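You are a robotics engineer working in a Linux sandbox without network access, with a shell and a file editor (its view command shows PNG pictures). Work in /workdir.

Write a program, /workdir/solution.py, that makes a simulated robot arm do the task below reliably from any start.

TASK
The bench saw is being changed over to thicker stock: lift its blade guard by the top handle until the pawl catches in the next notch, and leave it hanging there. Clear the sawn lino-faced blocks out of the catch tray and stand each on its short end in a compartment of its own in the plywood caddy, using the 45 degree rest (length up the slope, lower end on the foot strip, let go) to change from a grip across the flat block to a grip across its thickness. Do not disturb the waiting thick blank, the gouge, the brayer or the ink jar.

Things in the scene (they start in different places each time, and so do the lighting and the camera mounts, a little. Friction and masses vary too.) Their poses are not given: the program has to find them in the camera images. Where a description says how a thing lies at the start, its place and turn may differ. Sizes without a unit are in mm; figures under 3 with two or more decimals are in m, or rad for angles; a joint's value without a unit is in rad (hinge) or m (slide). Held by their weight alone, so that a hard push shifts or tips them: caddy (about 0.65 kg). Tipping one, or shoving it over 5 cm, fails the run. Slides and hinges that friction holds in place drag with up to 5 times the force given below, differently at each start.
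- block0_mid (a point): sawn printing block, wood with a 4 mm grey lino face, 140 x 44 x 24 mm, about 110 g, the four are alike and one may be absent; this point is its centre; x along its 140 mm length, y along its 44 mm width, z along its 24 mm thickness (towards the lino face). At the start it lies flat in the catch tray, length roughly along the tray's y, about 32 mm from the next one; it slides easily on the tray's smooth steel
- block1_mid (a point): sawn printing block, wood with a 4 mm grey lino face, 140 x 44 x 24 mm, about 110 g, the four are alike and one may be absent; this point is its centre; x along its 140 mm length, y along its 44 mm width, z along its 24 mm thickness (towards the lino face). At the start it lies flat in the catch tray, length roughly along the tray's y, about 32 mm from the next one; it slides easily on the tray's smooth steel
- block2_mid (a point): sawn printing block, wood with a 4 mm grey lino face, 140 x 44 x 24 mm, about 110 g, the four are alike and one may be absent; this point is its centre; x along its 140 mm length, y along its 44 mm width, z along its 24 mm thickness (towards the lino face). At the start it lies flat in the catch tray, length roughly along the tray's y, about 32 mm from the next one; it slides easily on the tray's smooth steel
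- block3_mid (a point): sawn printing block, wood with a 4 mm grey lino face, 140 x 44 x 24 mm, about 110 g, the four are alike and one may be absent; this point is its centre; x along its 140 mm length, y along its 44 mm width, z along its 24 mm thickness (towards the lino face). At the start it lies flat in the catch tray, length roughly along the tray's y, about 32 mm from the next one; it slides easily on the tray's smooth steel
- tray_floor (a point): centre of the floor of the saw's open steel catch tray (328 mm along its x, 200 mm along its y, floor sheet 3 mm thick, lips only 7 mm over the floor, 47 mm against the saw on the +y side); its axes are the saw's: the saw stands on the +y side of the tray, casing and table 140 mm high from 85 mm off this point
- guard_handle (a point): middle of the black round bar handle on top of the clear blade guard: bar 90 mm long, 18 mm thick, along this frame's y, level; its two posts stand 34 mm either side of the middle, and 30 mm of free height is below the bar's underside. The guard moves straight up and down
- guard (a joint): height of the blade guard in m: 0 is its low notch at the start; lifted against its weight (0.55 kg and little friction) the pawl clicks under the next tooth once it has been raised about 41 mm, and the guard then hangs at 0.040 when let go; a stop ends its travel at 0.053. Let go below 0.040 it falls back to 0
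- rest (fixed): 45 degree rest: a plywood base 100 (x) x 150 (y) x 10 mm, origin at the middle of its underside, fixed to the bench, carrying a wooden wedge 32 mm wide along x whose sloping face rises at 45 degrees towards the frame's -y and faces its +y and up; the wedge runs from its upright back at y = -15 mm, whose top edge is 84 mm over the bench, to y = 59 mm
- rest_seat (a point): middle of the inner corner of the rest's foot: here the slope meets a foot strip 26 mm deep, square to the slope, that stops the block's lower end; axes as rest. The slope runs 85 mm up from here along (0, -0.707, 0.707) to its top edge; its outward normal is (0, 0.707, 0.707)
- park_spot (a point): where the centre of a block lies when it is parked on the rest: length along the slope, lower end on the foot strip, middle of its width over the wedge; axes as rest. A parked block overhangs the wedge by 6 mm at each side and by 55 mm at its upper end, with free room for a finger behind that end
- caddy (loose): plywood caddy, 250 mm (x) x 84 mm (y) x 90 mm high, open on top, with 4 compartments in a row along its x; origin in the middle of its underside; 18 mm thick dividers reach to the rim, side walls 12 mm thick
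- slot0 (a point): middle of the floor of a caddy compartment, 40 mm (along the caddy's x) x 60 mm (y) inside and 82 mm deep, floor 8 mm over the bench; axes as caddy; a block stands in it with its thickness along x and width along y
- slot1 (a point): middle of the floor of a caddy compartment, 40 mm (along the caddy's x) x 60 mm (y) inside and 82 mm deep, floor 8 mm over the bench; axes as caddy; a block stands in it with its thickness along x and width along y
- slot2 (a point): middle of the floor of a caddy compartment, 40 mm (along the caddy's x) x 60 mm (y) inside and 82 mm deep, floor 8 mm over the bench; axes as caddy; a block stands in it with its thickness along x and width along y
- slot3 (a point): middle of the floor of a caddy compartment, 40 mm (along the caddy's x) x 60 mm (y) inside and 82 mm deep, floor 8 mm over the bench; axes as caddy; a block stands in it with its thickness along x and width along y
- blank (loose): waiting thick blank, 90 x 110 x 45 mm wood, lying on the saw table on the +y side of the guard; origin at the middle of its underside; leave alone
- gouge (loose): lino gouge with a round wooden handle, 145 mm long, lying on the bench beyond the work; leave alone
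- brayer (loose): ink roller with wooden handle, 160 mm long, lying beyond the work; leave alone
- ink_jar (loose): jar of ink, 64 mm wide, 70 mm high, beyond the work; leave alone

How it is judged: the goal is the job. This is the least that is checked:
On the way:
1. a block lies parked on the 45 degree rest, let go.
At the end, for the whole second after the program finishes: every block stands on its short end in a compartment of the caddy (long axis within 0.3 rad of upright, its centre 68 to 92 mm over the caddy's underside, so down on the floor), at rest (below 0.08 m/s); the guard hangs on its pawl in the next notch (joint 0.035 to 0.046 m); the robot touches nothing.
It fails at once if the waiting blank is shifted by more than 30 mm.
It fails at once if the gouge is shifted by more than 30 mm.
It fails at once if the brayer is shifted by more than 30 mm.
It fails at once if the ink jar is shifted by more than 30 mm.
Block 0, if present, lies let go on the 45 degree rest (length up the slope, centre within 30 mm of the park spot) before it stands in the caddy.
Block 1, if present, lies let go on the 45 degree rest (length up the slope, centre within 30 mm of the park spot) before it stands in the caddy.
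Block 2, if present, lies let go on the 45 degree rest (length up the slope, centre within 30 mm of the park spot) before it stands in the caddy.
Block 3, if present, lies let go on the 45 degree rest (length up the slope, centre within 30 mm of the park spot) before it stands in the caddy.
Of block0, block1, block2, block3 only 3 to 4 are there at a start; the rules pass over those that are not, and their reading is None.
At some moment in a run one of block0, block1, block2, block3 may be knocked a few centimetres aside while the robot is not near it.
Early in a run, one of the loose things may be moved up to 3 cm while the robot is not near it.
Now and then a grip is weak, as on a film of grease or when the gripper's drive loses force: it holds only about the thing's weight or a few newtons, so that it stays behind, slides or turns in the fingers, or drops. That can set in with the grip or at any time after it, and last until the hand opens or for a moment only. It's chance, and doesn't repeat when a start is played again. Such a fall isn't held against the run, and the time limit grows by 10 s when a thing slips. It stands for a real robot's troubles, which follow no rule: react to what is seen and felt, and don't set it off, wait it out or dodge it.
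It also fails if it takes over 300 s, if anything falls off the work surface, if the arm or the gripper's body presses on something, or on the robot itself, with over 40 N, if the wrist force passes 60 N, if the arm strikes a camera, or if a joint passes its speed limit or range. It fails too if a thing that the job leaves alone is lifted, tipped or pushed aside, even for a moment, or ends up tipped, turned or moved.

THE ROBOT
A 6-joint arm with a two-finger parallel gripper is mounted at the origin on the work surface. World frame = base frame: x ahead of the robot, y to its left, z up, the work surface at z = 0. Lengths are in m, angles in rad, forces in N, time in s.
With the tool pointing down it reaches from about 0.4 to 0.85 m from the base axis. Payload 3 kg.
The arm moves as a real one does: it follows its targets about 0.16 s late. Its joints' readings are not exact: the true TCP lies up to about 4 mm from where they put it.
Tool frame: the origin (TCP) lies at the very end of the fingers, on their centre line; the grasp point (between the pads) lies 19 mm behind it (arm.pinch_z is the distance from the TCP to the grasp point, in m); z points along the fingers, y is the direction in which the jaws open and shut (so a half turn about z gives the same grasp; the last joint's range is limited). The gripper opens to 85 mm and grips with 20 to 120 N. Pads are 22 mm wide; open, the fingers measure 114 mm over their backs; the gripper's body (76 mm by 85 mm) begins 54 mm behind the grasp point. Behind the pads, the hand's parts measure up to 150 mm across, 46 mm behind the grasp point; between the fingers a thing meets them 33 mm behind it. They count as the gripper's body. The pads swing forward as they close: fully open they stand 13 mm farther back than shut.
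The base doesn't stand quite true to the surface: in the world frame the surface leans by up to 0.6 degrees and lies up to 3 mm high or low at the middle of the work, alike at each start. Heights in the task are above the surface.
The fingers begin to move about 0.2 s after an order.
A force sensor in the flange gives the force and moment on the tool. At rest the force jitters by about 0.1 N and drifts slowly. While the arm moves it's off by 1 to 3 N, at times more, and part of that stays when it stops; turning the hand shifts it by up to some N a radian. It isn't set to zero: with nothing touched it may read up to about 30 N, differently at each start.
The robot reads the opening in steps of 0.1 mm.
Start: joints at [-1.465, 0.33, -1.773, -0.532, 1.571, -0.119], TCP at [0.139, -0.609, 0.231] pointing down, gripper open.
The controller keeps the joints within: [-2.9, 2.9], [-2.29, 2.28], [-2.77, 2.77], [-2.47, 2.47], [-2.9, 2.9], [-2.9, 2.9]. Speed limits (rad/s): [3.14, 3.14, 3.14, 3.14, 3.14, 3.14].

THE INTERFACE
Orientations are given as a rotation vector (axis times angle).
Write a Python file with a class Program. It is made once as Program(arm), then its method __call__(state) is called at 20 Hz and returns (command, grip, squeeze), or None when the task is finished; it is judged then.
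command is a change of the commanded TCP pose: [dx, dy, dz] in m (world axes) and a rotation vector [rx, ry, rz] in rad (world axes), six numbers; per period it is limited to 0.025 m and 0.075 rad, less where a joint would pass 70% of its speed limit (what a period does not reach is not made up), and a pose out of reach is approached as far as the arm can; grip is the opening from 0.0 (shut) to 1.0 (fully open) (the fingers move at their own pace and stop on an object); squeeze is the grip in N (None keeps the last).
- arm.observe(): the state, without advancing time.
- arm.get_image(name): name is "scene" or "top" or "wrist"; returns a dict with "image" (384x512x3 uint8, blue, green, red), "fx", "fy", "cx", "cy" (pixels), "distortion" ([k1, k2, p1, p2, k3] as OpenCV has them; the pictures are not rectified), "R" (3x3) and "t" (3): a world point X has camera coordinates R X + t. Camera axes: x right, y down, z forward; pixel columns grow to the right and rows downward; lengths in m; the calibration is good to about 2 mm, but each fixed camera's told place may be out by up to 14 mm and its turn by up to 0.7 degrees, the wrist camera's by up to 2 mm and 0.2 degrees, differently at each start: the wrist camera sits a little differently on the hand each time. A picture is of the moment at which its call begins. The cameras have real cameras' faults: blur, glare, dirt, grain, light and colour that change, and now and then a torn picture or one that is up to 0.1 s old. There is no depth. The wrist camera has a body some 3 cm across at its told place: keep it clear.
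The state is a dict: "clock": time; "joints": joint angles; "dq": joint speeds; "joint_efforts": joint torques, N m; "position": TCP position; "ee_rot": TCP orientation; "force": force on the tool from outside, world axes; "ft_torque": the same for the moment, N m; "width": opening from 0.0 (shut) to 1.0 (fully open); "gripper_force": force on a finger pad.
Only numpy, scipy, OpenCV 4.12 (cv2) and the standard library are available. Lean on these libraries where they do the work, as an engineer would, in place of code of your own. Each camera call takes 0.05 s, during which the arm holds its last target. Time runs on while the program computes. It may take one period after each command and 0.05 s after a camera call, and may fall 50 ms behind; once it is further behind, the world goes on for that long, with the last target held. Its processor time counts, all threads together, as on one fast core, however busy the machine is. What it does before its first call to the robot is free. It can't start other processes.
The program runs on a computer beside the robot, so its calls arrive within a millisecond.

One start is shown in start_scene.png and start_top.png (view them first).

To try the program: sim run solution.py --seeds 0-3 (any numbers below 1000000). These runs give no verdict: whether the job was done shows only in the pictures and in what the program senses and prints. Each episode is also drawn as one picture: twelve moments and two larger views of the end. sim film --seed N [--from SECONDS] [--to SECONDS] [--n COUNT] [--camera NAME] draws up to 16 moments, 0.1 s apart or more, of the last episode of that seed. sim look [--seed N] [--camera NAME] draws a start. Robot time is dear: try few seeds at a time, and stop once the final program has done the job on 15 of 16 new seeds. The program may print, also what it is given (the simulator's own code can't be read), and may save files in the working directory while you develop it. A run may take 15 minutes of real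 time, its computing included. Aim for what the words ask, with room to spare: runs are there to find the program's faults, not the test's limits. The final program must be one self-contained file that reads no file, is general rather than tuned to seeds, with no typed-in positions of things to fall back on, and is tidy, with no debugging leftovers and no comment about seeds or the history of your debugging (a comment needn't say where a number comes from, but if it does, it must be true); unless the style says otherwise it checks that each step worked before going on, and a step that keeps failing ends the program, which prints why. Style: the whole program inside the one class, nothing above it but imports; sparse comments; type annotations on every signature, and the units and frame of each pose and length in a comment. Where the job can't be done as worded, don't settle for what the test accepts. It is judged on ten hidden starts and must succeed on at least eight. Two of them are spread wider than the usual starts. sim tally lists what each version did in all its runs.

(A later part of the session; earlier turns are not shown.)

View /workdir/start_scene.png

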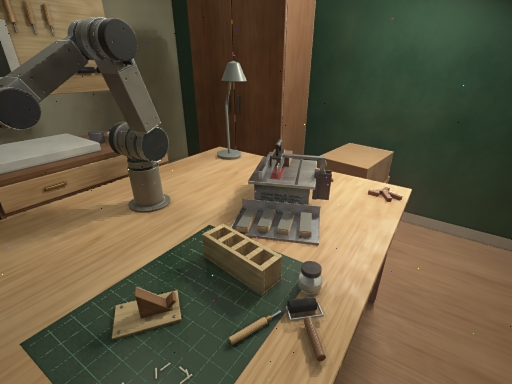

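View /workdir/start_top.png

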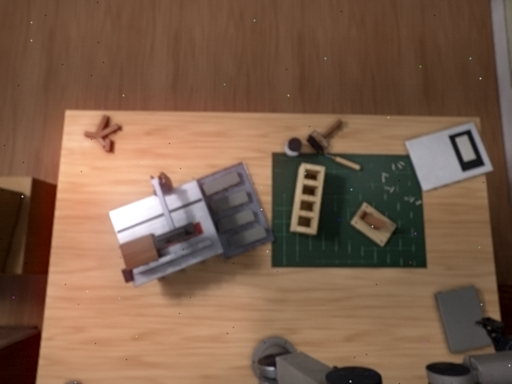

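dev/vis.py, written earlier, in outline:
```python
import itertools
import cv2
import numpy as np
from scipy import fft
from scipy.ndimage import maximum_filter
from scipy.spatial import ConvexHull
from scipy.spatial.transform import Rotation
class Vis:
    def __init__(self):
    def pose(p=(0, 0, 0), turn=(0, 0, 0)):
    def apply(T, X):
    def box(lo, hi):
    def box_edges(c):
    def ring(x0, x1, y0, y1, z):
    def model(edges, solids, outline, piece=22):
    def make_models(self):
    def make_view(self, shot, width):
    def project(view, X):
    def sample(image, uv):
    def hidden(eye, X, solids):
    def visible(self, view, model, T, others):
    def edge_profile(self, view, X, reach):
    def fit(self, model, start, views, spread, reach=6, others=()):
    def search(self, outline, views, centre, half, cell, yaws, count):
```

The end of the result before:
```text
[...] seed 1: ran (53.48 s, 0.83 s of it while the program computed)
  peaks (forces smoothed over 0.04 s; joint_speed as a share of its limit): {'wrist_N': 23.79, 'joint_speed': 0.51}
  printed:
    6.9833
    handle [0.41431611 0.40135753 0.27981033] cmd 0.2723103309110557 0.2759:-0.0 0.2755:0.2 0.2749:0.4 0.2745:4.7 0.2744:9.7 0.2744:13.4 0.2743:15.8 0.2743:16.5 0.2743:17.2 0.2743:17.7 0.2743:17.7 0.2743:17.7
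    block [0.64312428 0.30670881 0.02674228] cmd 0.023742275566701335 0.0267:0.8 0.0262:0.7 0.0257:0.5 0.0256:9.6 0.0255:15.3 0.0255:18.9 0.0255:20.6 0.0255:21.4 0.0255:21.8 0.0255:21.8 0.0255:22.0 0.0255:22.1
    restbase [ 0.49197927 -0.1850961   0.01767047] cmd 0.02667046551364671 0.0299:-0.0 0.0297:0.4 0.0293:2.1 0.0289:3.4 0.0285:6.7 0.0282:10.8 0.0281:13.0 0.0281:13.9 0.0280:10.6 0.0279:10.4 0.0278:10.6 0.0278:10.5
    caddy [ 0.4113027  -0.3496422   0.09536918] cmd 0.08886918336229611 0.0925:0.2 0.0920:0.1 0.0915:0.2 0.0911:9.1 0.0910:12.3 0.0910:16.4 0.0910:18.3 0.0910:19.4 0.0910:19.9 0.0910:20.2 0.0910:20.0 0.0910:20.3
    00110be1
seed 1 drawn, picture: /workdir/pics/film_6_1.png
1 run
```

```bash
cd /workdir; cat > dev/t3.py <<'E'
import sys,pickle,time; sys.path.insert(0,'dev')
from vis import *
np.set_printoptions(precision=4,suppress=True,linewidth=150)
V=Vis()
def f(T): return np.r_[T[:3,3],Rotation.from_matrix(T[:3,:3]).as_euler('xyz')]
log,im=pickle.load(open('data/cl_00110be1.pkl','rb'))
views=[V.make_view(d,s['width']) for n,d,s in im]
tray,caddy,rest=log[0]['found']
sp=(.03,.03,.01,.01,.01,.2)
tray,s=V.fit(V.tray_model,tray,views[10:14],sp,4);print(f(tray),s)
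rest,s=V.fit(V.rest_model,rest,views[14:19],sp,4);print(f(rest),s)
caddy,s=V.fit(V.caddy_model,caddy,views[19:22],sp,4);print(f(caddy),s)
def tri(name,edges,T,vs,solids=()):
    for e in edges:
        m=V.model([e],solids,[e],12); a,b=np.array(e,float)
        d=np.abs(b-a)/np.linalg.norm(b-a)
        T2,s=V.fit(m,T,vs,(.02,.02,.02,1e-5,1e-5,1e-5),5)
        print(name,e,np.round((np.linalg.inv(T)@T2)[:3,3]*1000,1),round(s,2))
tri('tray',V.ring(-164,164,-100,100,10)+[((-164,100,50),(164,100,50))],tray,views[10:14]+views[1:4])
tab=V.ring(-128,137,85,400,140)+V.ring(59,70,90,397,140)+V.ring(-47,-3,123,140,140)
tri('table',tab,tray,views[4:11])
plate=V.ring(-44,-6,140,270,227)
tri('plate',plate,tray,views[4:10])
tri('rest',V.ring(-50,50,-75,75,10),rest,views[14:19])
bar=[((x,160,266),(x,250,266)) for x in(-34,-16)]
g=V.model(plate+bar+tab,[],plate)
def crop(v,items,c,w=110,k=3):
    im=V.draw(v,items,k); u=(V.project(v,c)[0]*k).astype(int)
    im=cv2.copyMakeBorder(im,w*k,w*k,w*k,w*k,0); return im[u[1]:u[1]+2*w*k,u[0]:u[0]+2*w*k]
a=[crop(views[i],[(g,tray)],V.apply(tray,(-.025,.205,.24))) for i in range(4,10)]
b=[crop(views[i],[(V.rest_model,rest)],V.apply(rest,(0,0,.03)),66,5) for i in (15,17,18)]
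cv2.imwrite('m.png',np.vstack([np.hstack(a[:3]),np.hstack(a[3:]),np.hstack(b)]))
cv2.imwrite('m2.png',np.vstack([np.hstack([V.draw(views[i],[(V.tray_model,tray),(V.caddy_model,caddy)]) for i in r]) for r in ((11,12),(19,21))]))
E
python3 dev/t3.py
```

View /workdir/m.png

View /workdir/m2.png

```text
[ 0.5468  0.2417 -0.0005  0.0029  0.0091  0.581 ] 0.5808684469284159
[ 0.5266 -0.1439  0.0039  0.0018 -0.0003 -0.7153] 0.4599588780876471
[ 0.4114 -0.3496  0.0009 -0.0033  0.0048  2.9771] 0.5613569382969505
tray ((-164, -100, 10), (164, -100, 10)) [-0.   0.2 -0. ] 0.71
tray ((164, -100, 10), (164, 100, 10)) [-1.  -0.   2.7] 0.53
tray ((164, 100, 10), (-164, 100, 10)) [-0.   0.1  3.9] 0.36
tray ((-164, 100, 10), (-164, -100, 10)) [ 1.3  0.  -4.6] 0.55
tray ((-164, 100, 50), (164, 100, 50)) [-0.   4.6 -6.6] 0.56
table ((-128, 85, 140), (137, 85, 140)) [ 0.   3.2 -5.5] 0.64
table ((137, 85, 140), (137, 400, 140)) [-0.7  0.   8.3] 0.48
table ((137, 400, 140), (-128, 400, 140)) [ -0.    9.  -11.1] 0.44
table ((-128, 400, 140), (-128, 85, 140)) [ -3.7  -0.  -17.7] 0.54
table ((59, 90, 140), (70, 90, 140)) [ 0.  -1.4 -2.5] 0.38
table ((70, 90, 140), (70, 397, 140)) [-0.8  0.   7.3] 0.45
table ((70, 397, 140), (59, 397, 140)) [-0.   2.9  4.2] 0.28
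table ((59, 397, 140), (59, 90, 140)) [-0.1  0.   6.8] 0.46
table ((-47, 123, 140), (-3, 123, 140)) [-0.   4.5  4.6] 0.46
table ((-3, 123, 140), (-3, 140, 140)) [ 3.9  0.  -1.3] 0.35
table ((-3, 140, 140), (-47, 140, 140)) [-0.   0.8 -0.6] 0.29
table ((-47, 140, 140), (-47, 123, 140)) [  1.3  -0.  -13.7] 0.33
plate ((-44, 140, 227), (-6, 140, 227)) [-0.   0.6  1.2] 0.43
plate ((-6, 140, 227), (-6, 270, 227)) [ 1.7  0.  -0. ] 0.44
plate ((-6, 270, 227), (-44, 270, 227)) [ 0.   4.7 -6.8] 0.52
plate ((-44, 270, 227), (-44, 140, 227)) [-0.3 -0.   4.1] 0.47
rest ((-50, -75, 10), (50, -75, 10)) [ 0.   0.5 -4.7] 0.63
rest ((50, -75, 10), (50, 75, 10)) [-0.2  0.   9.4] 0.56
rest ((50, 75, 10), (-50, 75, 10)) [ 0.   2.8 -6.6] 0.65
rest ((-50, 75, 10), (-50, -75, 10)) [ 1.   0.  -5.7] 0.53
```

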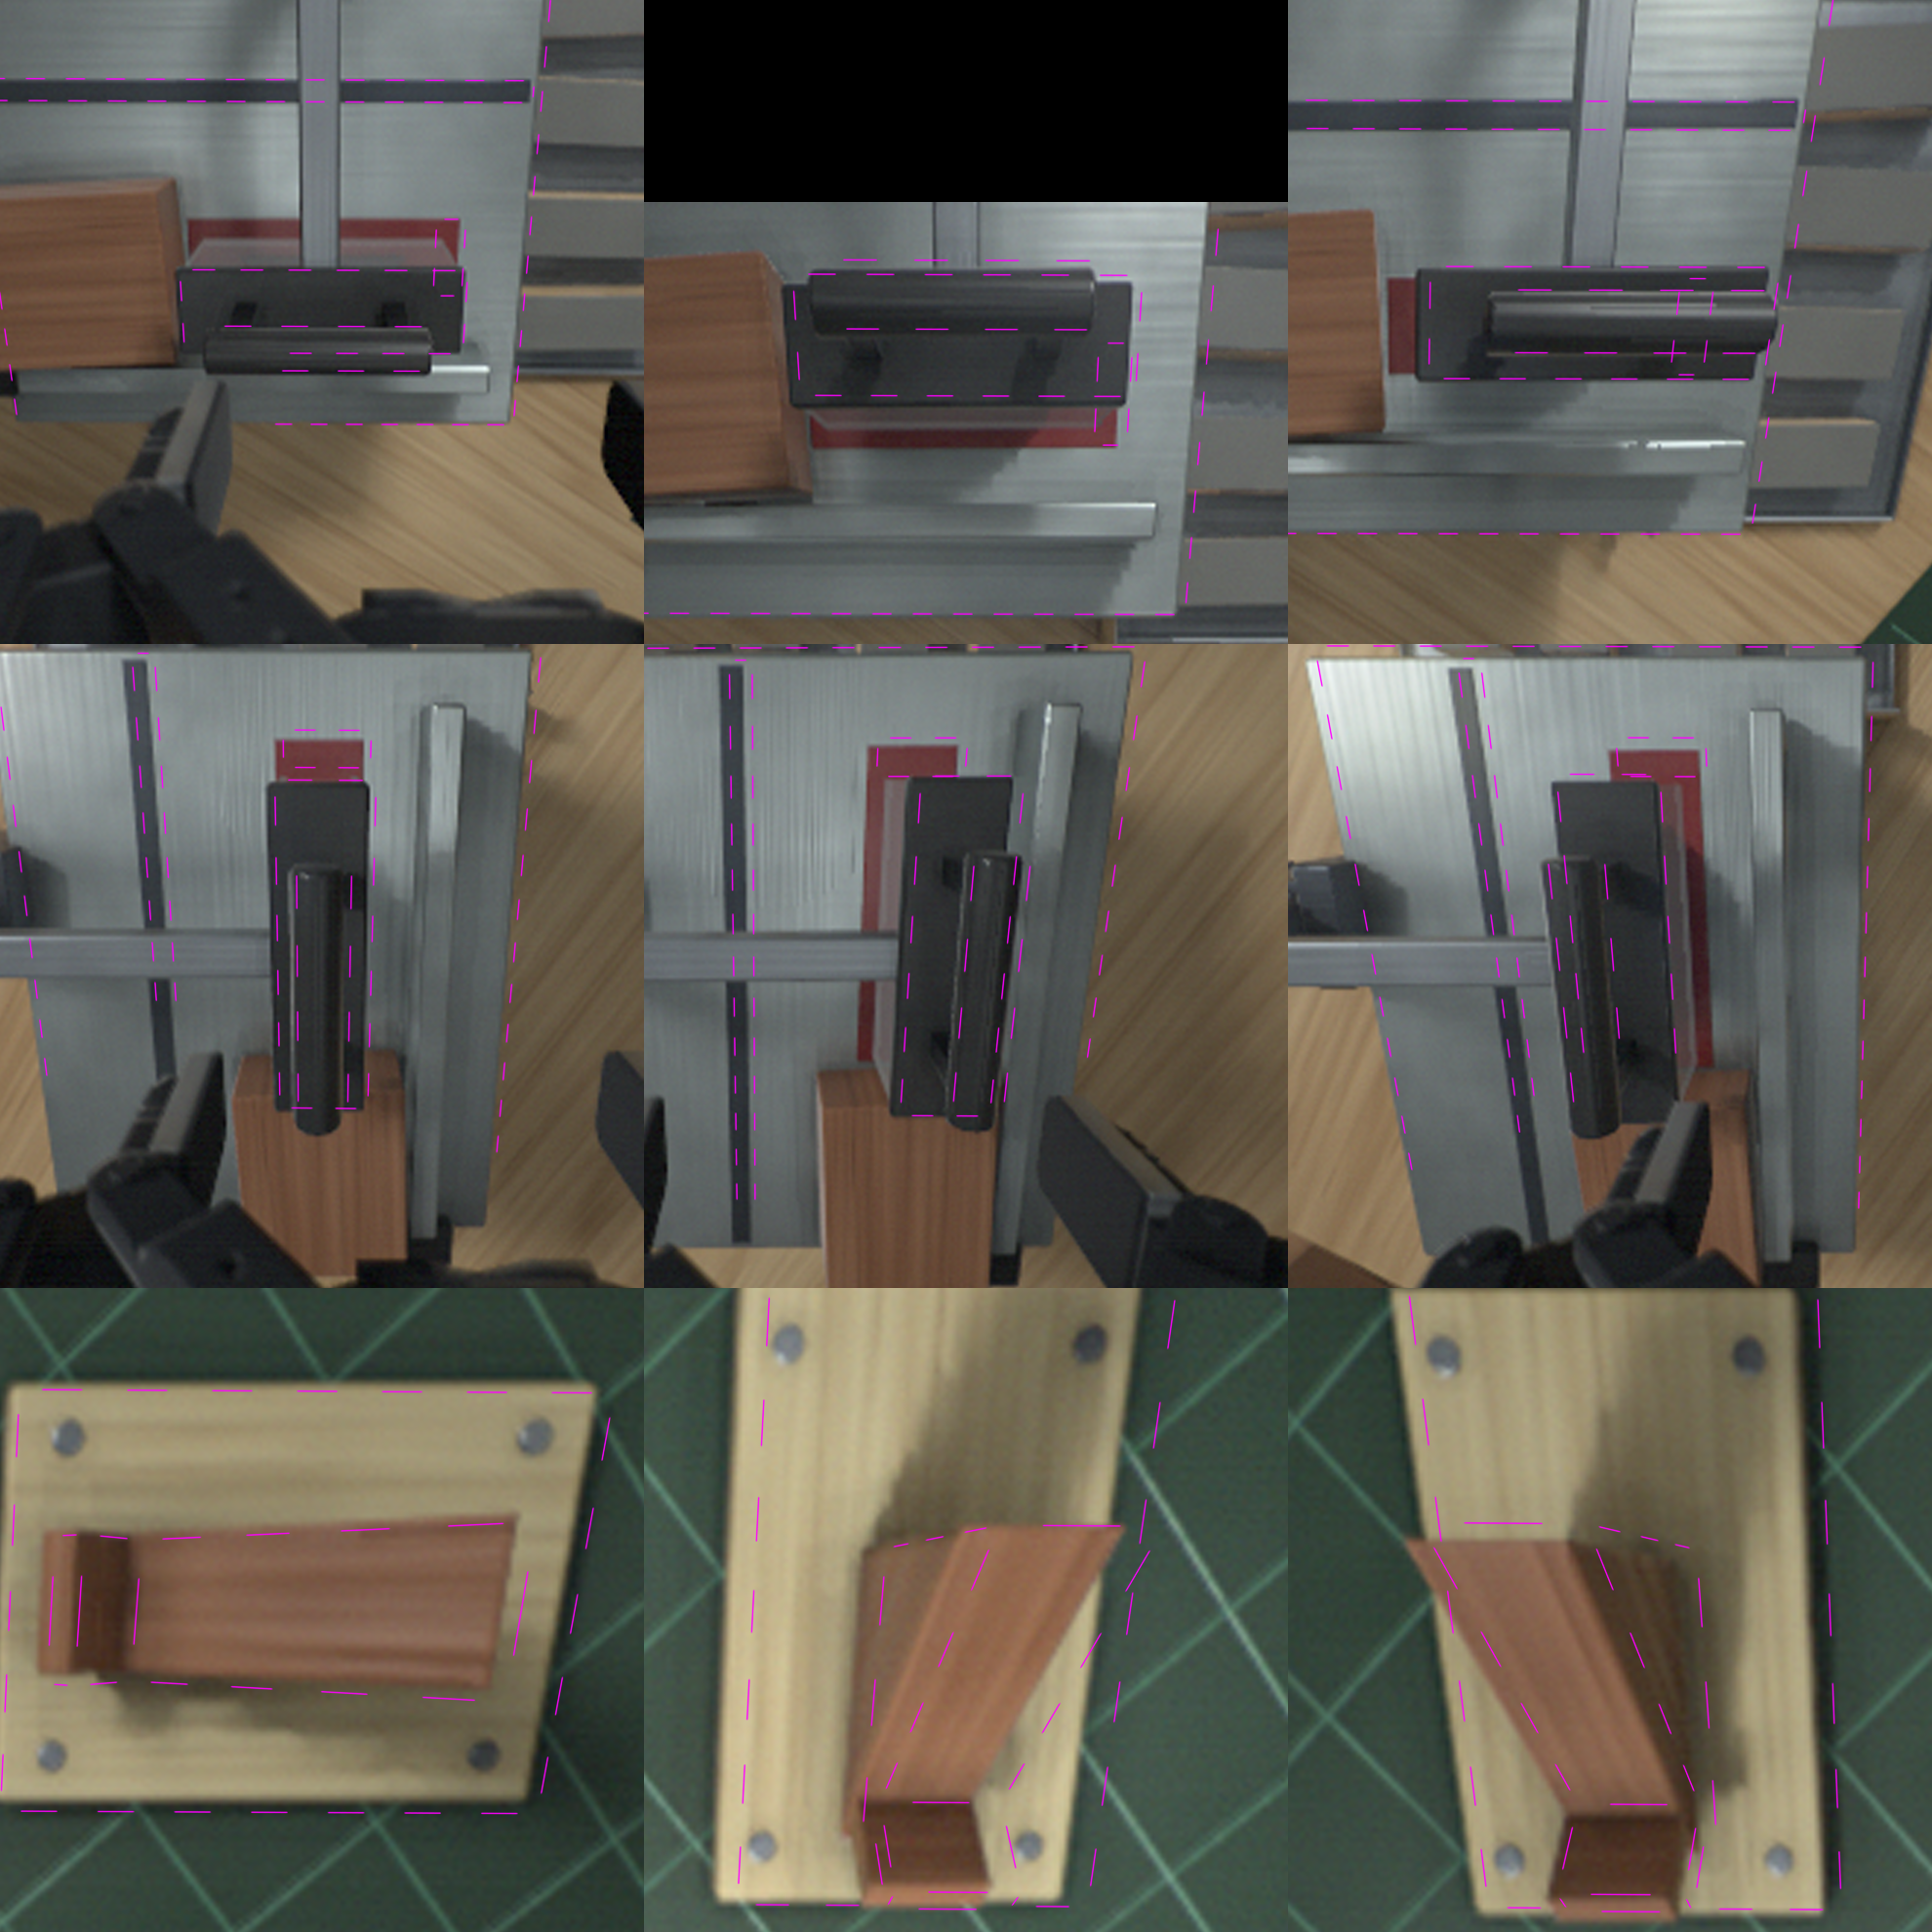

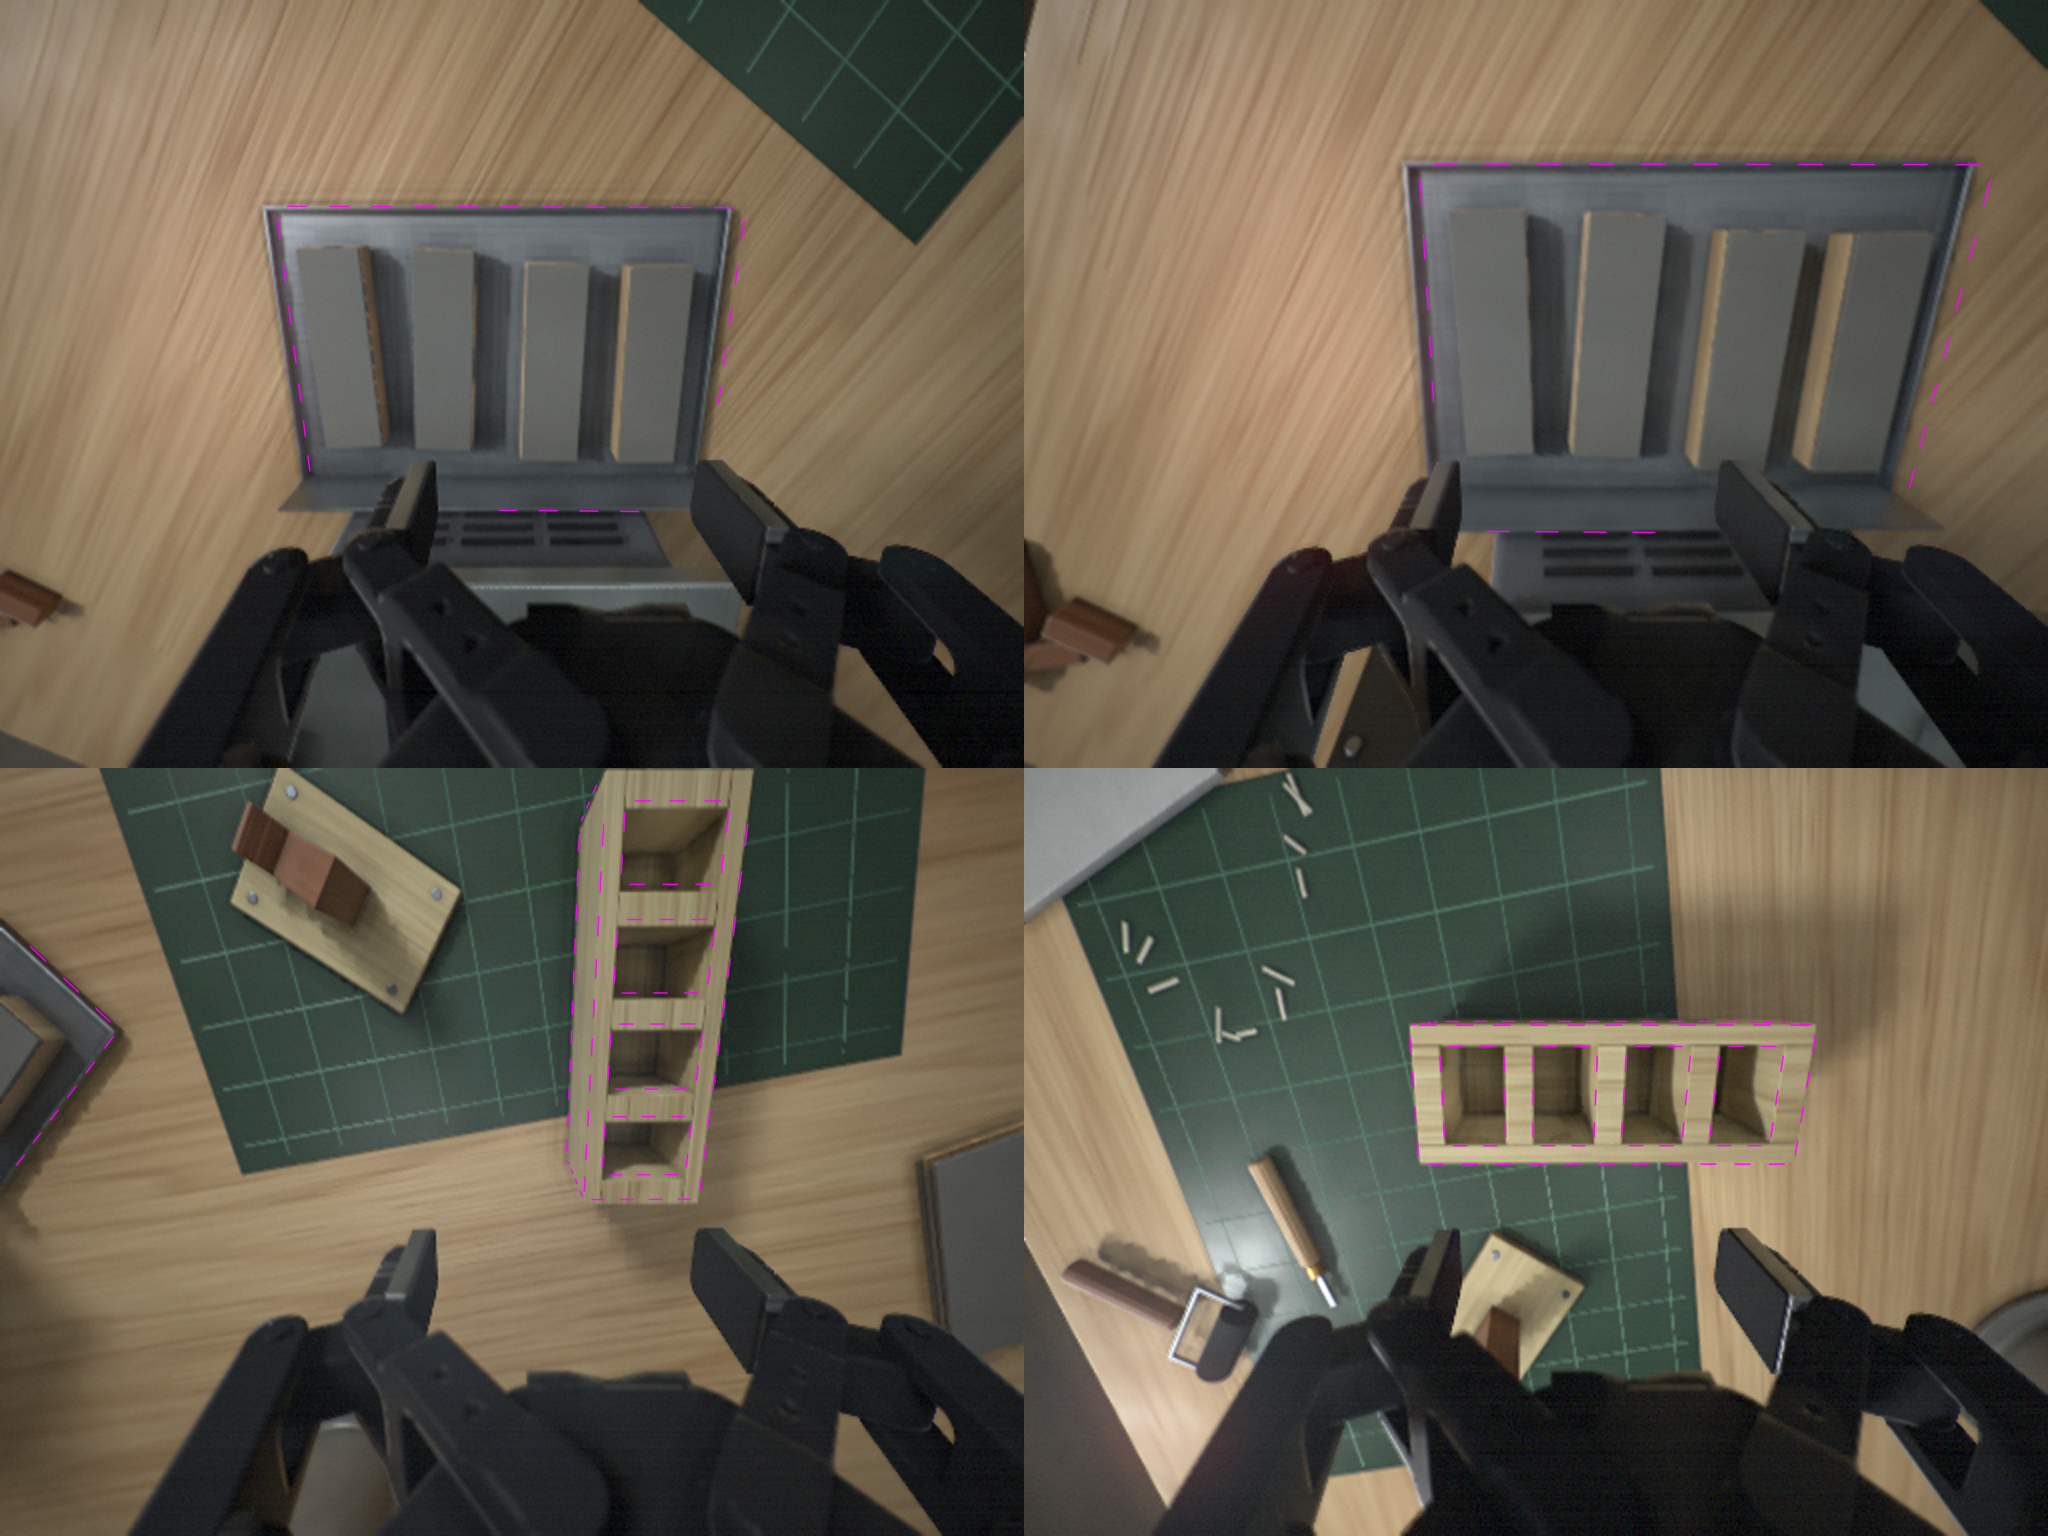

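```bash
cd /workdir; cat > dev/t4.py <<'E'
import sys,pickle,time; sys.path.insert(0,'dev')
from vis import *
np.set_printoptions(precision=1,suppress=True,linewidth=150)
V=Vis()
log,im=pickle.load(open('data/cl_00110be1.pkl','rb'))
tray,caddy,rest=log[0]['found']
saw=V.model(V.ring(-128,137,85,400,140)+V.ring(59,70,90,397,140),[],V.ring(-128,137,85,400,140))
for shift in [(0,0,0),(0.001,-.003,0),(.001,.003,0)]:
  print(shift)
  views=[]
  for n,d,s in im:
    Rt=Rotation.from_rotvec(s['ee_rot']).as_matrix(); d=dict(d); d['t']=d['t']-d['R']@Rt@shift
    views.append(V.make_view(d,s['width'])); views[-1]['Rt']=Rt
  for name,m,T,idx in (('saw',saw,tray,range(2,10)),('rest',V.rest_model,rest,[0,1,*range(14,22)]),('caddy',V.caddy_model,caddy,[0,1,15,16,17,19,20,21])):
    T=T.copy();T[:3,:3]=V.pose(turn=(0,0,np.arctan2(T[1,0],T[0,0])))[:3,:3]; T[2,3]=dict(saw=-.0008,rest=.0008,caddy=.0016)[name]
    for i in idx:
        T2,sc=V.fit(m,T,[views[i]],(.03,.03,1e-5,1e-5,1e-5,.1),8)
        T3,sc3=V.fit(m,T2,[views[i]],(.03,.03,.03,1e-5,1e-5,.1),4)
        Rt=views[i]['Rt']
        print(name,i,'yaw %.2f'%np.arctan2(Rt[1,0],Rt[0,0]),T2[:3,3]*1000,round(sc,2),T3[:3,3]*1000,round(sc3,2))
E
python3 dev/t4.py
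```

```text
(0, 0, 0)
saw 2 yaw 0.25 [544.7 243.   -0.8] 0.68 [544.9 242.4   0.5] 0.69
saw 3 yaw 0.60 [546.  244.2  -0.8] 0.7 [546.  244.2  -0.7] 0.7
saw 4 yaw 0.58 [546.5 244.8  -0.8] 0.67 [546.4 244.8  -1.2] 0.66
saw 5 yaw 0.58 [544.  246.   -0.8] 0.62 [543.9 245.9  -1.4] 0.63
saw 6 yaw 0.58 [546.3 247.1  -0.8] 0.68 [546.3 247.1  -1.1] 0.68
saw 7 yaw -0.99 [549.7 248.   -0.8] 0.67 [549.5 248.    0.3] 0.7
saw 8 yaw -0.99 [550.7 247.8  -0.8] 0.72 [550.7 247.8  -0.9] 0.72
saw 9 yaw -0.99 [549.6 248.8  -0.8] 0.69 [548.9 248.7   1. ] 0.72
rest 0 yaw -0.55 [ 524.9 -143.8    0.8] 0.73 [ 525.1 -145.6    6.5] 0.75
rest 1 yaw -0.10 [ 526.5 -144.8    0.8] 0.73 [ 528.  -143.2    7. ] 0.77
rest 14 yaw -0.71 [ 527.6 -143.2    0.8] 0.68 [ 527.9 -143.3    3.5] 0.74
rest 15 yaw -0.71 [ 529.3 -144.     0.8] 0.68 [ 530.6 -142.8    3.7] 0.71
rest 16 yaw -0.71 [ 526.4 -142.9    0.8] 0.7 [ 526.2 -143.3    2.2] 0.71
rest 17 yaw -2.28 [ 531.4 -148.6    0.8] 0.68 [ 532.3 -149.     3.2] 0.7
rest 18 yaw -2.28 [ 532.5 -145.8    0.8] 0.67 [ 531.9 -145.1    3.2] 0.68
rest 19 yaw -0.16 [ 523.7 -143.     0.8] 0.72 [ 523.2 -143.6    2.9] 0.73
rest 20 yaw -0.16 [ 521.8 -142.3    0.8] 0.69 [ 520.4 -145.7    4.7] 0.73
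rest 21 yaw -1.74 [ 526.4 -144.9    0.8] 0.5 [ 525.7 -147.8    5.9] 0.53
caddy 0 yaw -0.55 [ 408.2 -349.4    1.6] 0.62 [ 408.2 -349.4    1.9] 0.62
caddy 1 yaw -0.10 [ 411.1 -351.     1.6] 0.63 [ 411.8 -348.9    4.4] 0.64
caddy 15 yaw -0.71 [ 411.3 -349.9    1.6] 0.59 [ 411.3 -349.9    1.6] 0.59
caddy 16 yaw -0.71 [ 411.  -348.5    1.6] 0.52 [ 409.7 -349.5   -0.9] 0.57
caddy 17 yaw -2.28 [ 411.4 -349.7    1.6] 0.0 [ 411.4 -349.7    1.6] 0.0
caddy 19 yaw -0.16 [ 407.6 -348.8    1.6] 0.65 [ 407.6 -349.     0.8] 0.65
caddy 20 yaw -0.16 [ 404.6 -348.7    1.6] 0.71 [ 404.8 -348.4    0.6] 0.71
caddy 21 yaw -1.74 [ 410.8 -350.5    1.6] 0.66 [ 410.9 -350.4    0.9] 0.66
(0.001, -0.003, 0)
saw 2 yaw 0.25 [548.2 241.6  -0.8] 0.66 [548.3 241.    0.6] 0.68
saw 3 yaw 0.60 [545.1 247.3  -0.8] 0.7 [545.1 247.2  -0.7] 0.7
saw 4 yaw 0.58 [545.8 247.9  -0.8] 0.66 [545.5 247.9  -1.2] 0.66
saw 5 yaw 0.58 [543.2 249.1  -0.8] 0.62 [543.1 249.   -1.4] 0.63
saw 6 yaw 0.58 [545.4 250.1  -0.8] 0.68 [545.5 250.1  -1.1] 0.68
saw 7 yaw -0.99 [552.7 248.8  -0.8] 0.68 [552.5 248.8   0.3] 0.7
saw 8 yaw -0.99 [553.8 248.6  -0.8] 0.72 [553.8 248.6  -0.8] 0.72
saw 9 yaw -0.99 [552.7 249.7  -0.8] 0.69 [551.9 249.5   1. ] 0.72
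rest 0 yaw -0.55 [ 527.3 -141.8    0.8] 0.73 [ 527.5 -143.6    6.5] 0.75
rest 1 yaw -0.10 [ 527.8 -141.9    0.8] 0.74 [ 529.3 -140.3    7.1] 0.76
rest 14 yaw -0.71 [ 530.3 -141.6    0.8] 0.68 [ 530.6 -141.7    3.6] 0.73
rest 15 yaw -0.71 [ 532.  -142.3    0.8] 0.67 [ 533.3 -141.2    3.7] 0.71
rest 16 yaw -0.71 [ 529.1 -141.2    0.8] 0.7 [ 528.9 -141.7    2.2] 0.71
rest 17 yaw -2.28 [ 526.  -145.5    0.8] 0.39 [ 526.5 -145.5    2.8] 0.4
rest 18 yaw -2.28 [ 530.  -145.2    0.8] 0.43 [ 529.9 -144.9    2.3] 0.42
rest 19 yaw -0.16 [ 525.2 -140.2    0.8] 0.72 [ 524.7 -140.8    2.9] 0.73
rest 20 yaw -0.16 [ 523.3 -139.5    0.8] 0.68 [ 521.9 -142.9    4.7] 0.73
rest 21 yaw -1.74 [ 529.1 -146.3    0.8] 0.5 [ 528.4 -149.2    6. ] 0.52
caddy 0 yaw -0.55 [ 410.6 -347.4    1.6] 0.62 [ 410.7 -347.3    1.9] 0.62
caddy 1 yaw -0.10 [ 412.4 -348.1    1.6] 0.63 [ 413.1 -346.     4.4] 0.64
caddy 15 yaw -0.71 [ 411.7 -347.8    1.6] 0.59 [ 411.7 -347.9    1.6] 0.59
caddy 16 yaw -0.71 [ 413.6 -346.9    1.6] 0.52 [ 412.5 -347.9   -0.8] 0.58
caddy 17 yaw -2.28 [ 411.4 -349.7    1.6] 0.0 [ 411.4 -349.7    1.6] 0.0
caddy 19 yaw -0.16 [ 409.1 -346.     1.6] 0.65 [ 409.1 -346.2    0.8] 0.65
caddy 20 yaw -0.16 [ 406.1 -345.9    1.6] 0.71 [ 406.3 -345.6    0.6] 0.71
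caddy 21 yaw -1.74 [ 413.6 -352.     1.6] 0.67 [ 413.7 -351.9    0.9] 0.66
(0.001, 0.003, 0)
saw 2 yaw 0.25 [546.4 240.3  -0.8] 0.68 [546.6 239.7   0.5] 0.7
saw 3 yaw 0.60 [548.5 242.3  -0.8] 0.7 [548.5 242.3  -0.7] 0.7
saw 4 yaw 0.58 [549.  242.9  -0.8] 0.67 [548.9 242.8  -1.2] 0.66
saw 5 yaw 0.58 [546.5 244.1  -0.8] 0.62 [546.4 244.   -1.4] 0.63
saw 6 yaw 0.58 [548.7 245.1  -0.8] 0.68 [548.8 245.1  -1.1] 0.68
saw 7 yaw -0.99 [547.8 245.5  -0.8] 0.67 [547.5 245.5   0.4] 0.69
saw 8 yaw -0.99 [548.8 245.3  -0.8] 0.72 [548.8 245.3  -0.8] 0.72
saw 9 yaw -0.99 [547.7 246.4  -0.8] 0.69 [546.9 246.2   1.1] 0.72
rest 0 yaw -0.55 [ 524.2 -146.9    0.8] 0.73 [ 524.4 -148.7    6.5] 0.75
rest 1 yaw -0.10 [ 527.2 -147.9    0.8] 0.73 [ 528.7 -146.3    7. ] 0.77
rest 14 yaw -0.71 [ 526.4 -146.1    0.8] 0.69 [ 526.7 -146.2    3.5] 0.73
rest 15 yaw -0.71 [ 528.1 -146.9    0.8] 0.68 [ 529.4 -145.7    3.7] 0.71
rest 16 yaw -0.71 [ 525.2 -145.8    0.8] 0.7 [ 525.  -146.2    2.2] 0.71
rest 17 yaw -2.28 [ 528.5 -147.4    0.8] 0.68 [ 529.4 -147.7    3.2] 0.71
rest 18 yaw -2.28 [ 529.6 -144.6    0.8] 0.67 [ 528.9 -143.9    3.4] 0.69
rest 19 yaw -0.16 [ 524.2 -146.1    0.8] 0.72 [ 523.7 -146.7    2.9] 0.73
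rest 20 yaw -0.16 [ 522.3 -145.4    0.8] 0.69 [ 520.9 -148.8    4.7] 0.73
rest 21 yaw -1.74 [ 523.6 -145.5    0.8] 0.5 [ 520.4 -147.9    6. ] 0.54
caddy 0 yaw -0.55 [ 407.5 -352.5    1.6] 0.62 [ 407.5 -352.4    1.9] 0.63
caddy 1 yaw -0.10 [ 411.8 -354.     1.6] 0.63 [ 412.5 -352.     4.4] 0.63
caddy 15 yaw -0.71 [ 410.8 -352.9    1.6] 0.58 [ 410.8 -352.9    1.6] 0.58
caddy 16 yaw -0.71 [ 409.8 -351.4    1.6] 0.52 [ 408.5 -352.5   -0.9] 0.57
caddy 17 yaw -2.28 [ 411.4 -349.7    1.6] 0.0 [ 411.4 -349.7    1.6] 0.0
caddy 19 yaw -0.16 [ 408.1 -351.9    1.6] 0.65 [ 408.1 -352.1    0.8] 0.65
caddy 20 yaw -0.16 [ 405.1 -351.8    1.6] 0.71 [ 405.3 -351.6    0.6] 0.72
caddy 21 yaw -1.74 [ 407.7 -351.     1.6] 0.67 [ 407.8 -350.9    0.9] 0.66
```

```bash
cd /workdir; cat > dev/t5.py <<'E'
import sys,pickle,time; sys.path.insert(0,'dev')
from vis import *
np.set_printoptions(precision=1,suppress=True,linewidth=150)
V=Vis()
log,im=pickle.load(open('data/cl_00110be1.pkl','rb'))
tray,caddy,rest=log[0]['found']
saw=V.model(V.ring(-128,137,85,400,140)+V.ring(59,70,90,397,140),[],V.ring(-128,137,85,400,140))
T=tray.copy();T[:3,:3]=V.pose(turn=(0,0,np.arctan2(T[1,0],T[0,0])))[:3,:3]; T[2,3]=-.0008
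views=[]
for n,d,s in im[2:14]:
    v=V.make_view(d,s['width']); T2,sc=V.fit(saw,T,[v],(.03,.03,1e-5,1e-5,1e-5,.1),8)
    if len(views)>=8: continue
    v['P']=v['P']@T2; v['eye']=V.apply(np.linalg.inv(T2),v['eye']); views.append(v)
def tri(name,edges,vs,r=4):
    for e in edges:
        m=V.model([e],[],[e],10)
        T2,s=V.fit(m,np.eye(4),vs,(.01,.01,.01,1e-5,1e-5,1e-5),r)
        print(name,e,T2[:3,3]*1000,round(s,2))
tri('lip',V.ring(-164,164,-100,100,10),views)
tri('table',V.ring(-128,137,85,400,140)+V.ring(59,70,90,397,140)+V.ring(-47,-3,123,140,140),views)
plate=V.ring(-44,-6,138,270,227)
tri('plate',plate,views)
arm=[((0,y,220),(130,y,220)) for y in (196,213)]
tri('arm',arm,views)
bar=V.ring(-34,-16,159,249,266)
tri('bar',bar,views[4:],3)
g=V.model(plate+bar+arm,[],plate,10)
def crop(v,items,c,w=100,k=3):
    im=V.draw(v,items,k); u=(V.project(v,np.array(c))[0]*k).astype(int)
    im=cv2.copyMakeBorder(im,w*k,w*k,w*k,w*k,0); return im[u[1]:u[1]+2*w*k,u[0]:u[0]+2*w*k]
a=[crop(views[i],[(g,np.eye(4))],(-.025,.205,.24)) for i in (0,2,4,5,6,7)]
cv2.imwrite('m.png',np.vstack([np.hstack(a[:3]),np.hstack(a[3:])]))
E
python3 dev/t5.py
```

View /workdir/m.png

```text
lip ((-164, -100, 10), (164, -100, 10)) [ 0.  -1.2  2.5] 0.85
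lip ((164, -100, 10), (164, 100, 10)) [ 2.6 -0.   2.9] 0.7
lip ((164, 100, 10), (-164, 100, 10)) [-0.   0.8 -0.7] 0.22
lip ((-164, 100, 10), (-164, -100, 10)) [-4.8 -0.  -6.2] 0.62
table ((-128, 85, 140), (137, 85, 140)) [-0.   0.  -0.3] 0.73
table ((137, 85, 140), (137, 400, 140)) [ 1.3  0.  -0.9] 0.68
table ((137, 400, 140), (-128, 400, 140)) [-0.   0.1 -0.6] 0.49
table ((-128, 400, 140), (-128, 85, 140)) [-0.5 -0.  -1.1] 0.8
table ((59, 90, 140), (70, 90, 140)) [ 0.  -0.9  1.8] 0.53
table ((70, 90, 140), (70, 397, 140)) [-0.3  0.   1.2] 0.76
table ((70, 397, 140), (59, 397, 140)) [ 0.   2.8 -0.5] 0.33
table ((59, 397, 140), (59, 90, 140)) [-0.1 -0.   0.2] 0.77
table ((-47, 123, 140), (-3, 123, 140)) [-0.   1.1  2.1] 0.64
table ((-3, 123, 140), (-3, 140, 140)) [-0.3  0.   0.7] 0.57
table ((-3, 140, 140), (-47, 140, 140)) [-0.  -1.6  0.4] 0.33
table ((-47, 140, 140), (-47, 123, 140)) [0.2 0.  1.5] 0.57
plate ((-44, 138, 227), (-6, 138, 227)) [-0.  -0.7 -1.2] 0.69
plate ((-6, 138, 227), (-6, 270, 227)) [ 0.3 -0.  -4.6] 0.68
plate ((-6, 270, 227), (-44, 270, 227)) [-0.  -0.6 -1.3] 0.61
plate ((-44, 270, 227), (-44, 138, 227)) [-0.3 -0.  -1.4] 0.7
arm ((0, 196, 220), (130, 196, 220)) [-0.  -1.4  2.9] 0.58
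arm ((0, 213, 220), (130, 213, 220)) [ 0.   0.1 -2.8] 0.56
bar ((-34, 159, 266), (-16, 159, 266)) [0.  0.7 3.9] 0.37
bar ((-16, 159, 266), (-16, 249, 266)) [ 0.4 -0.  -0.5] 0.69
bar ((-16, 249, 266), (-34, 249, 266)) [0.  0.4 4.6] 0.44
bar ((-34, 249, 266), (-34, 159, 266)) [-0.6 -0.  -0. ] 0.59
```

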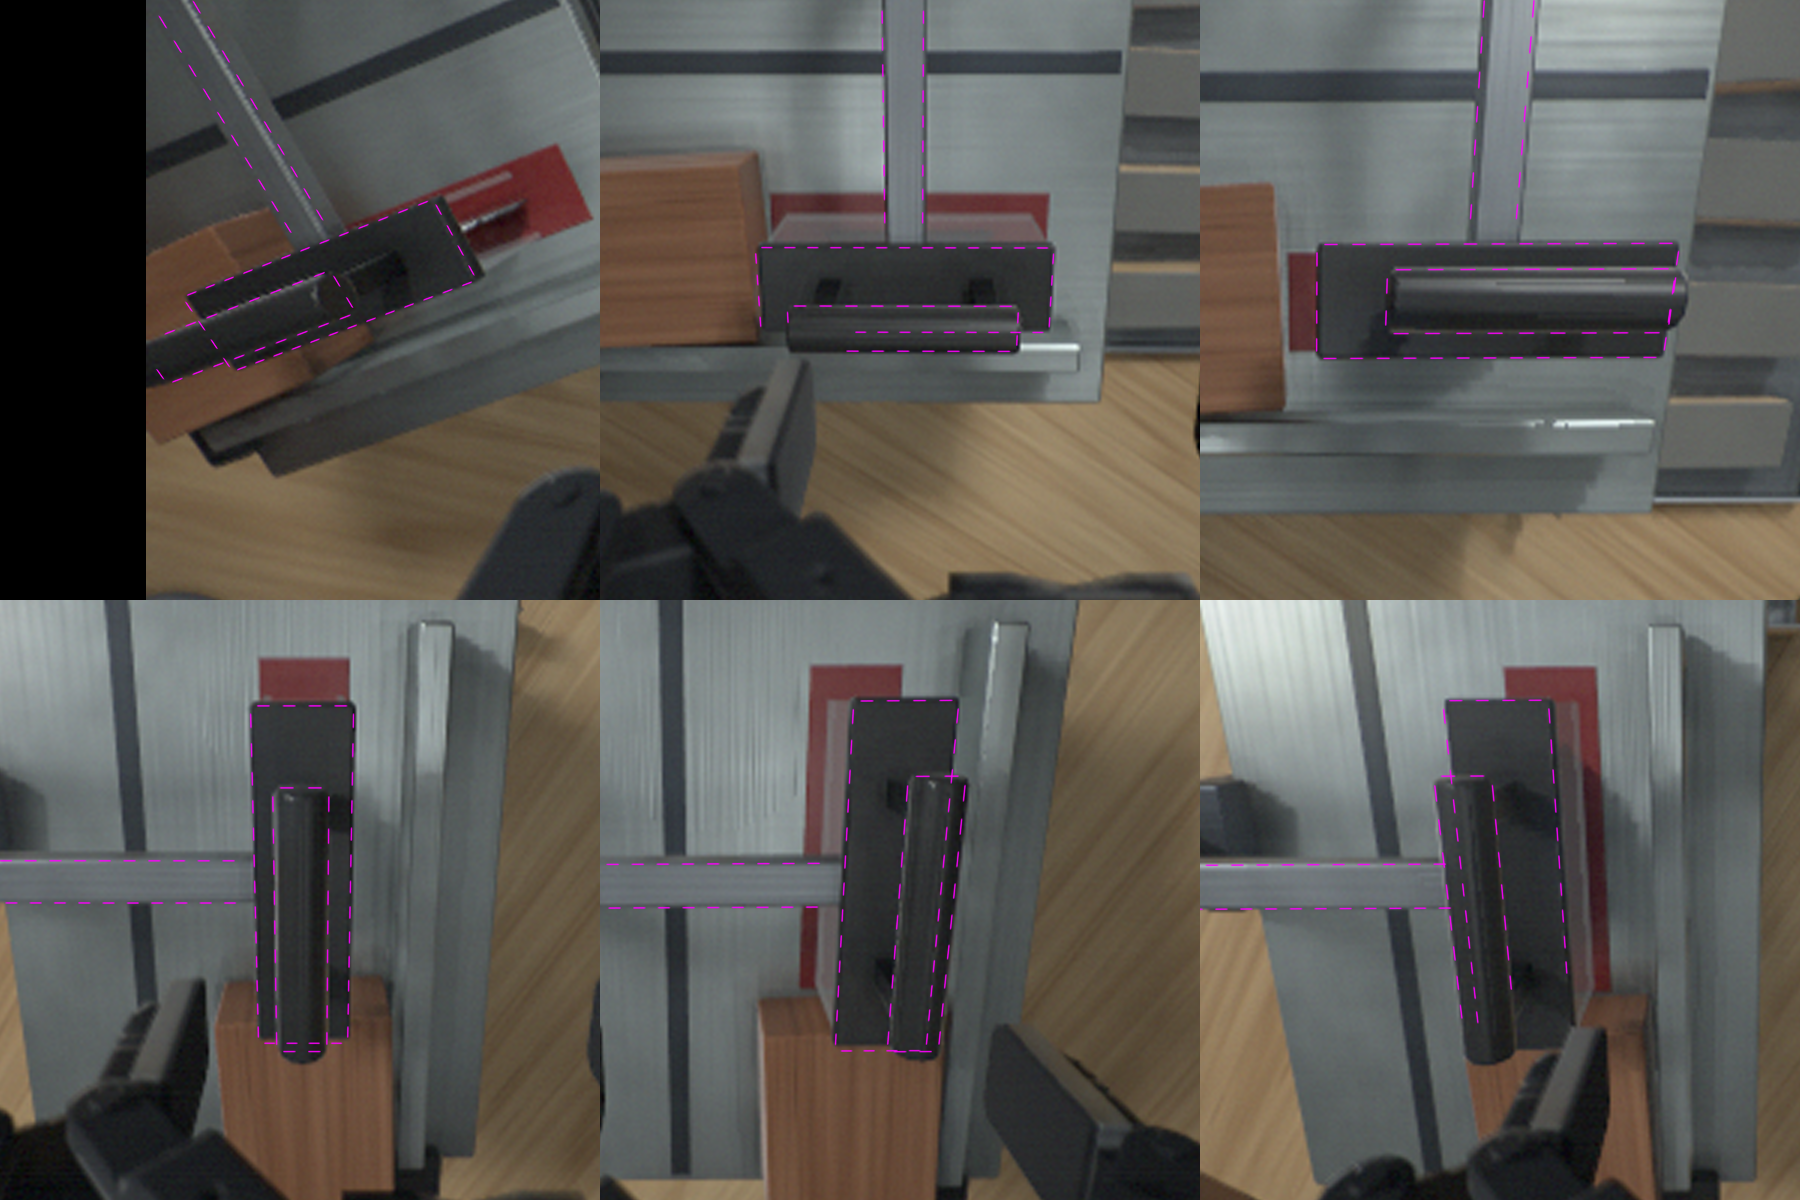

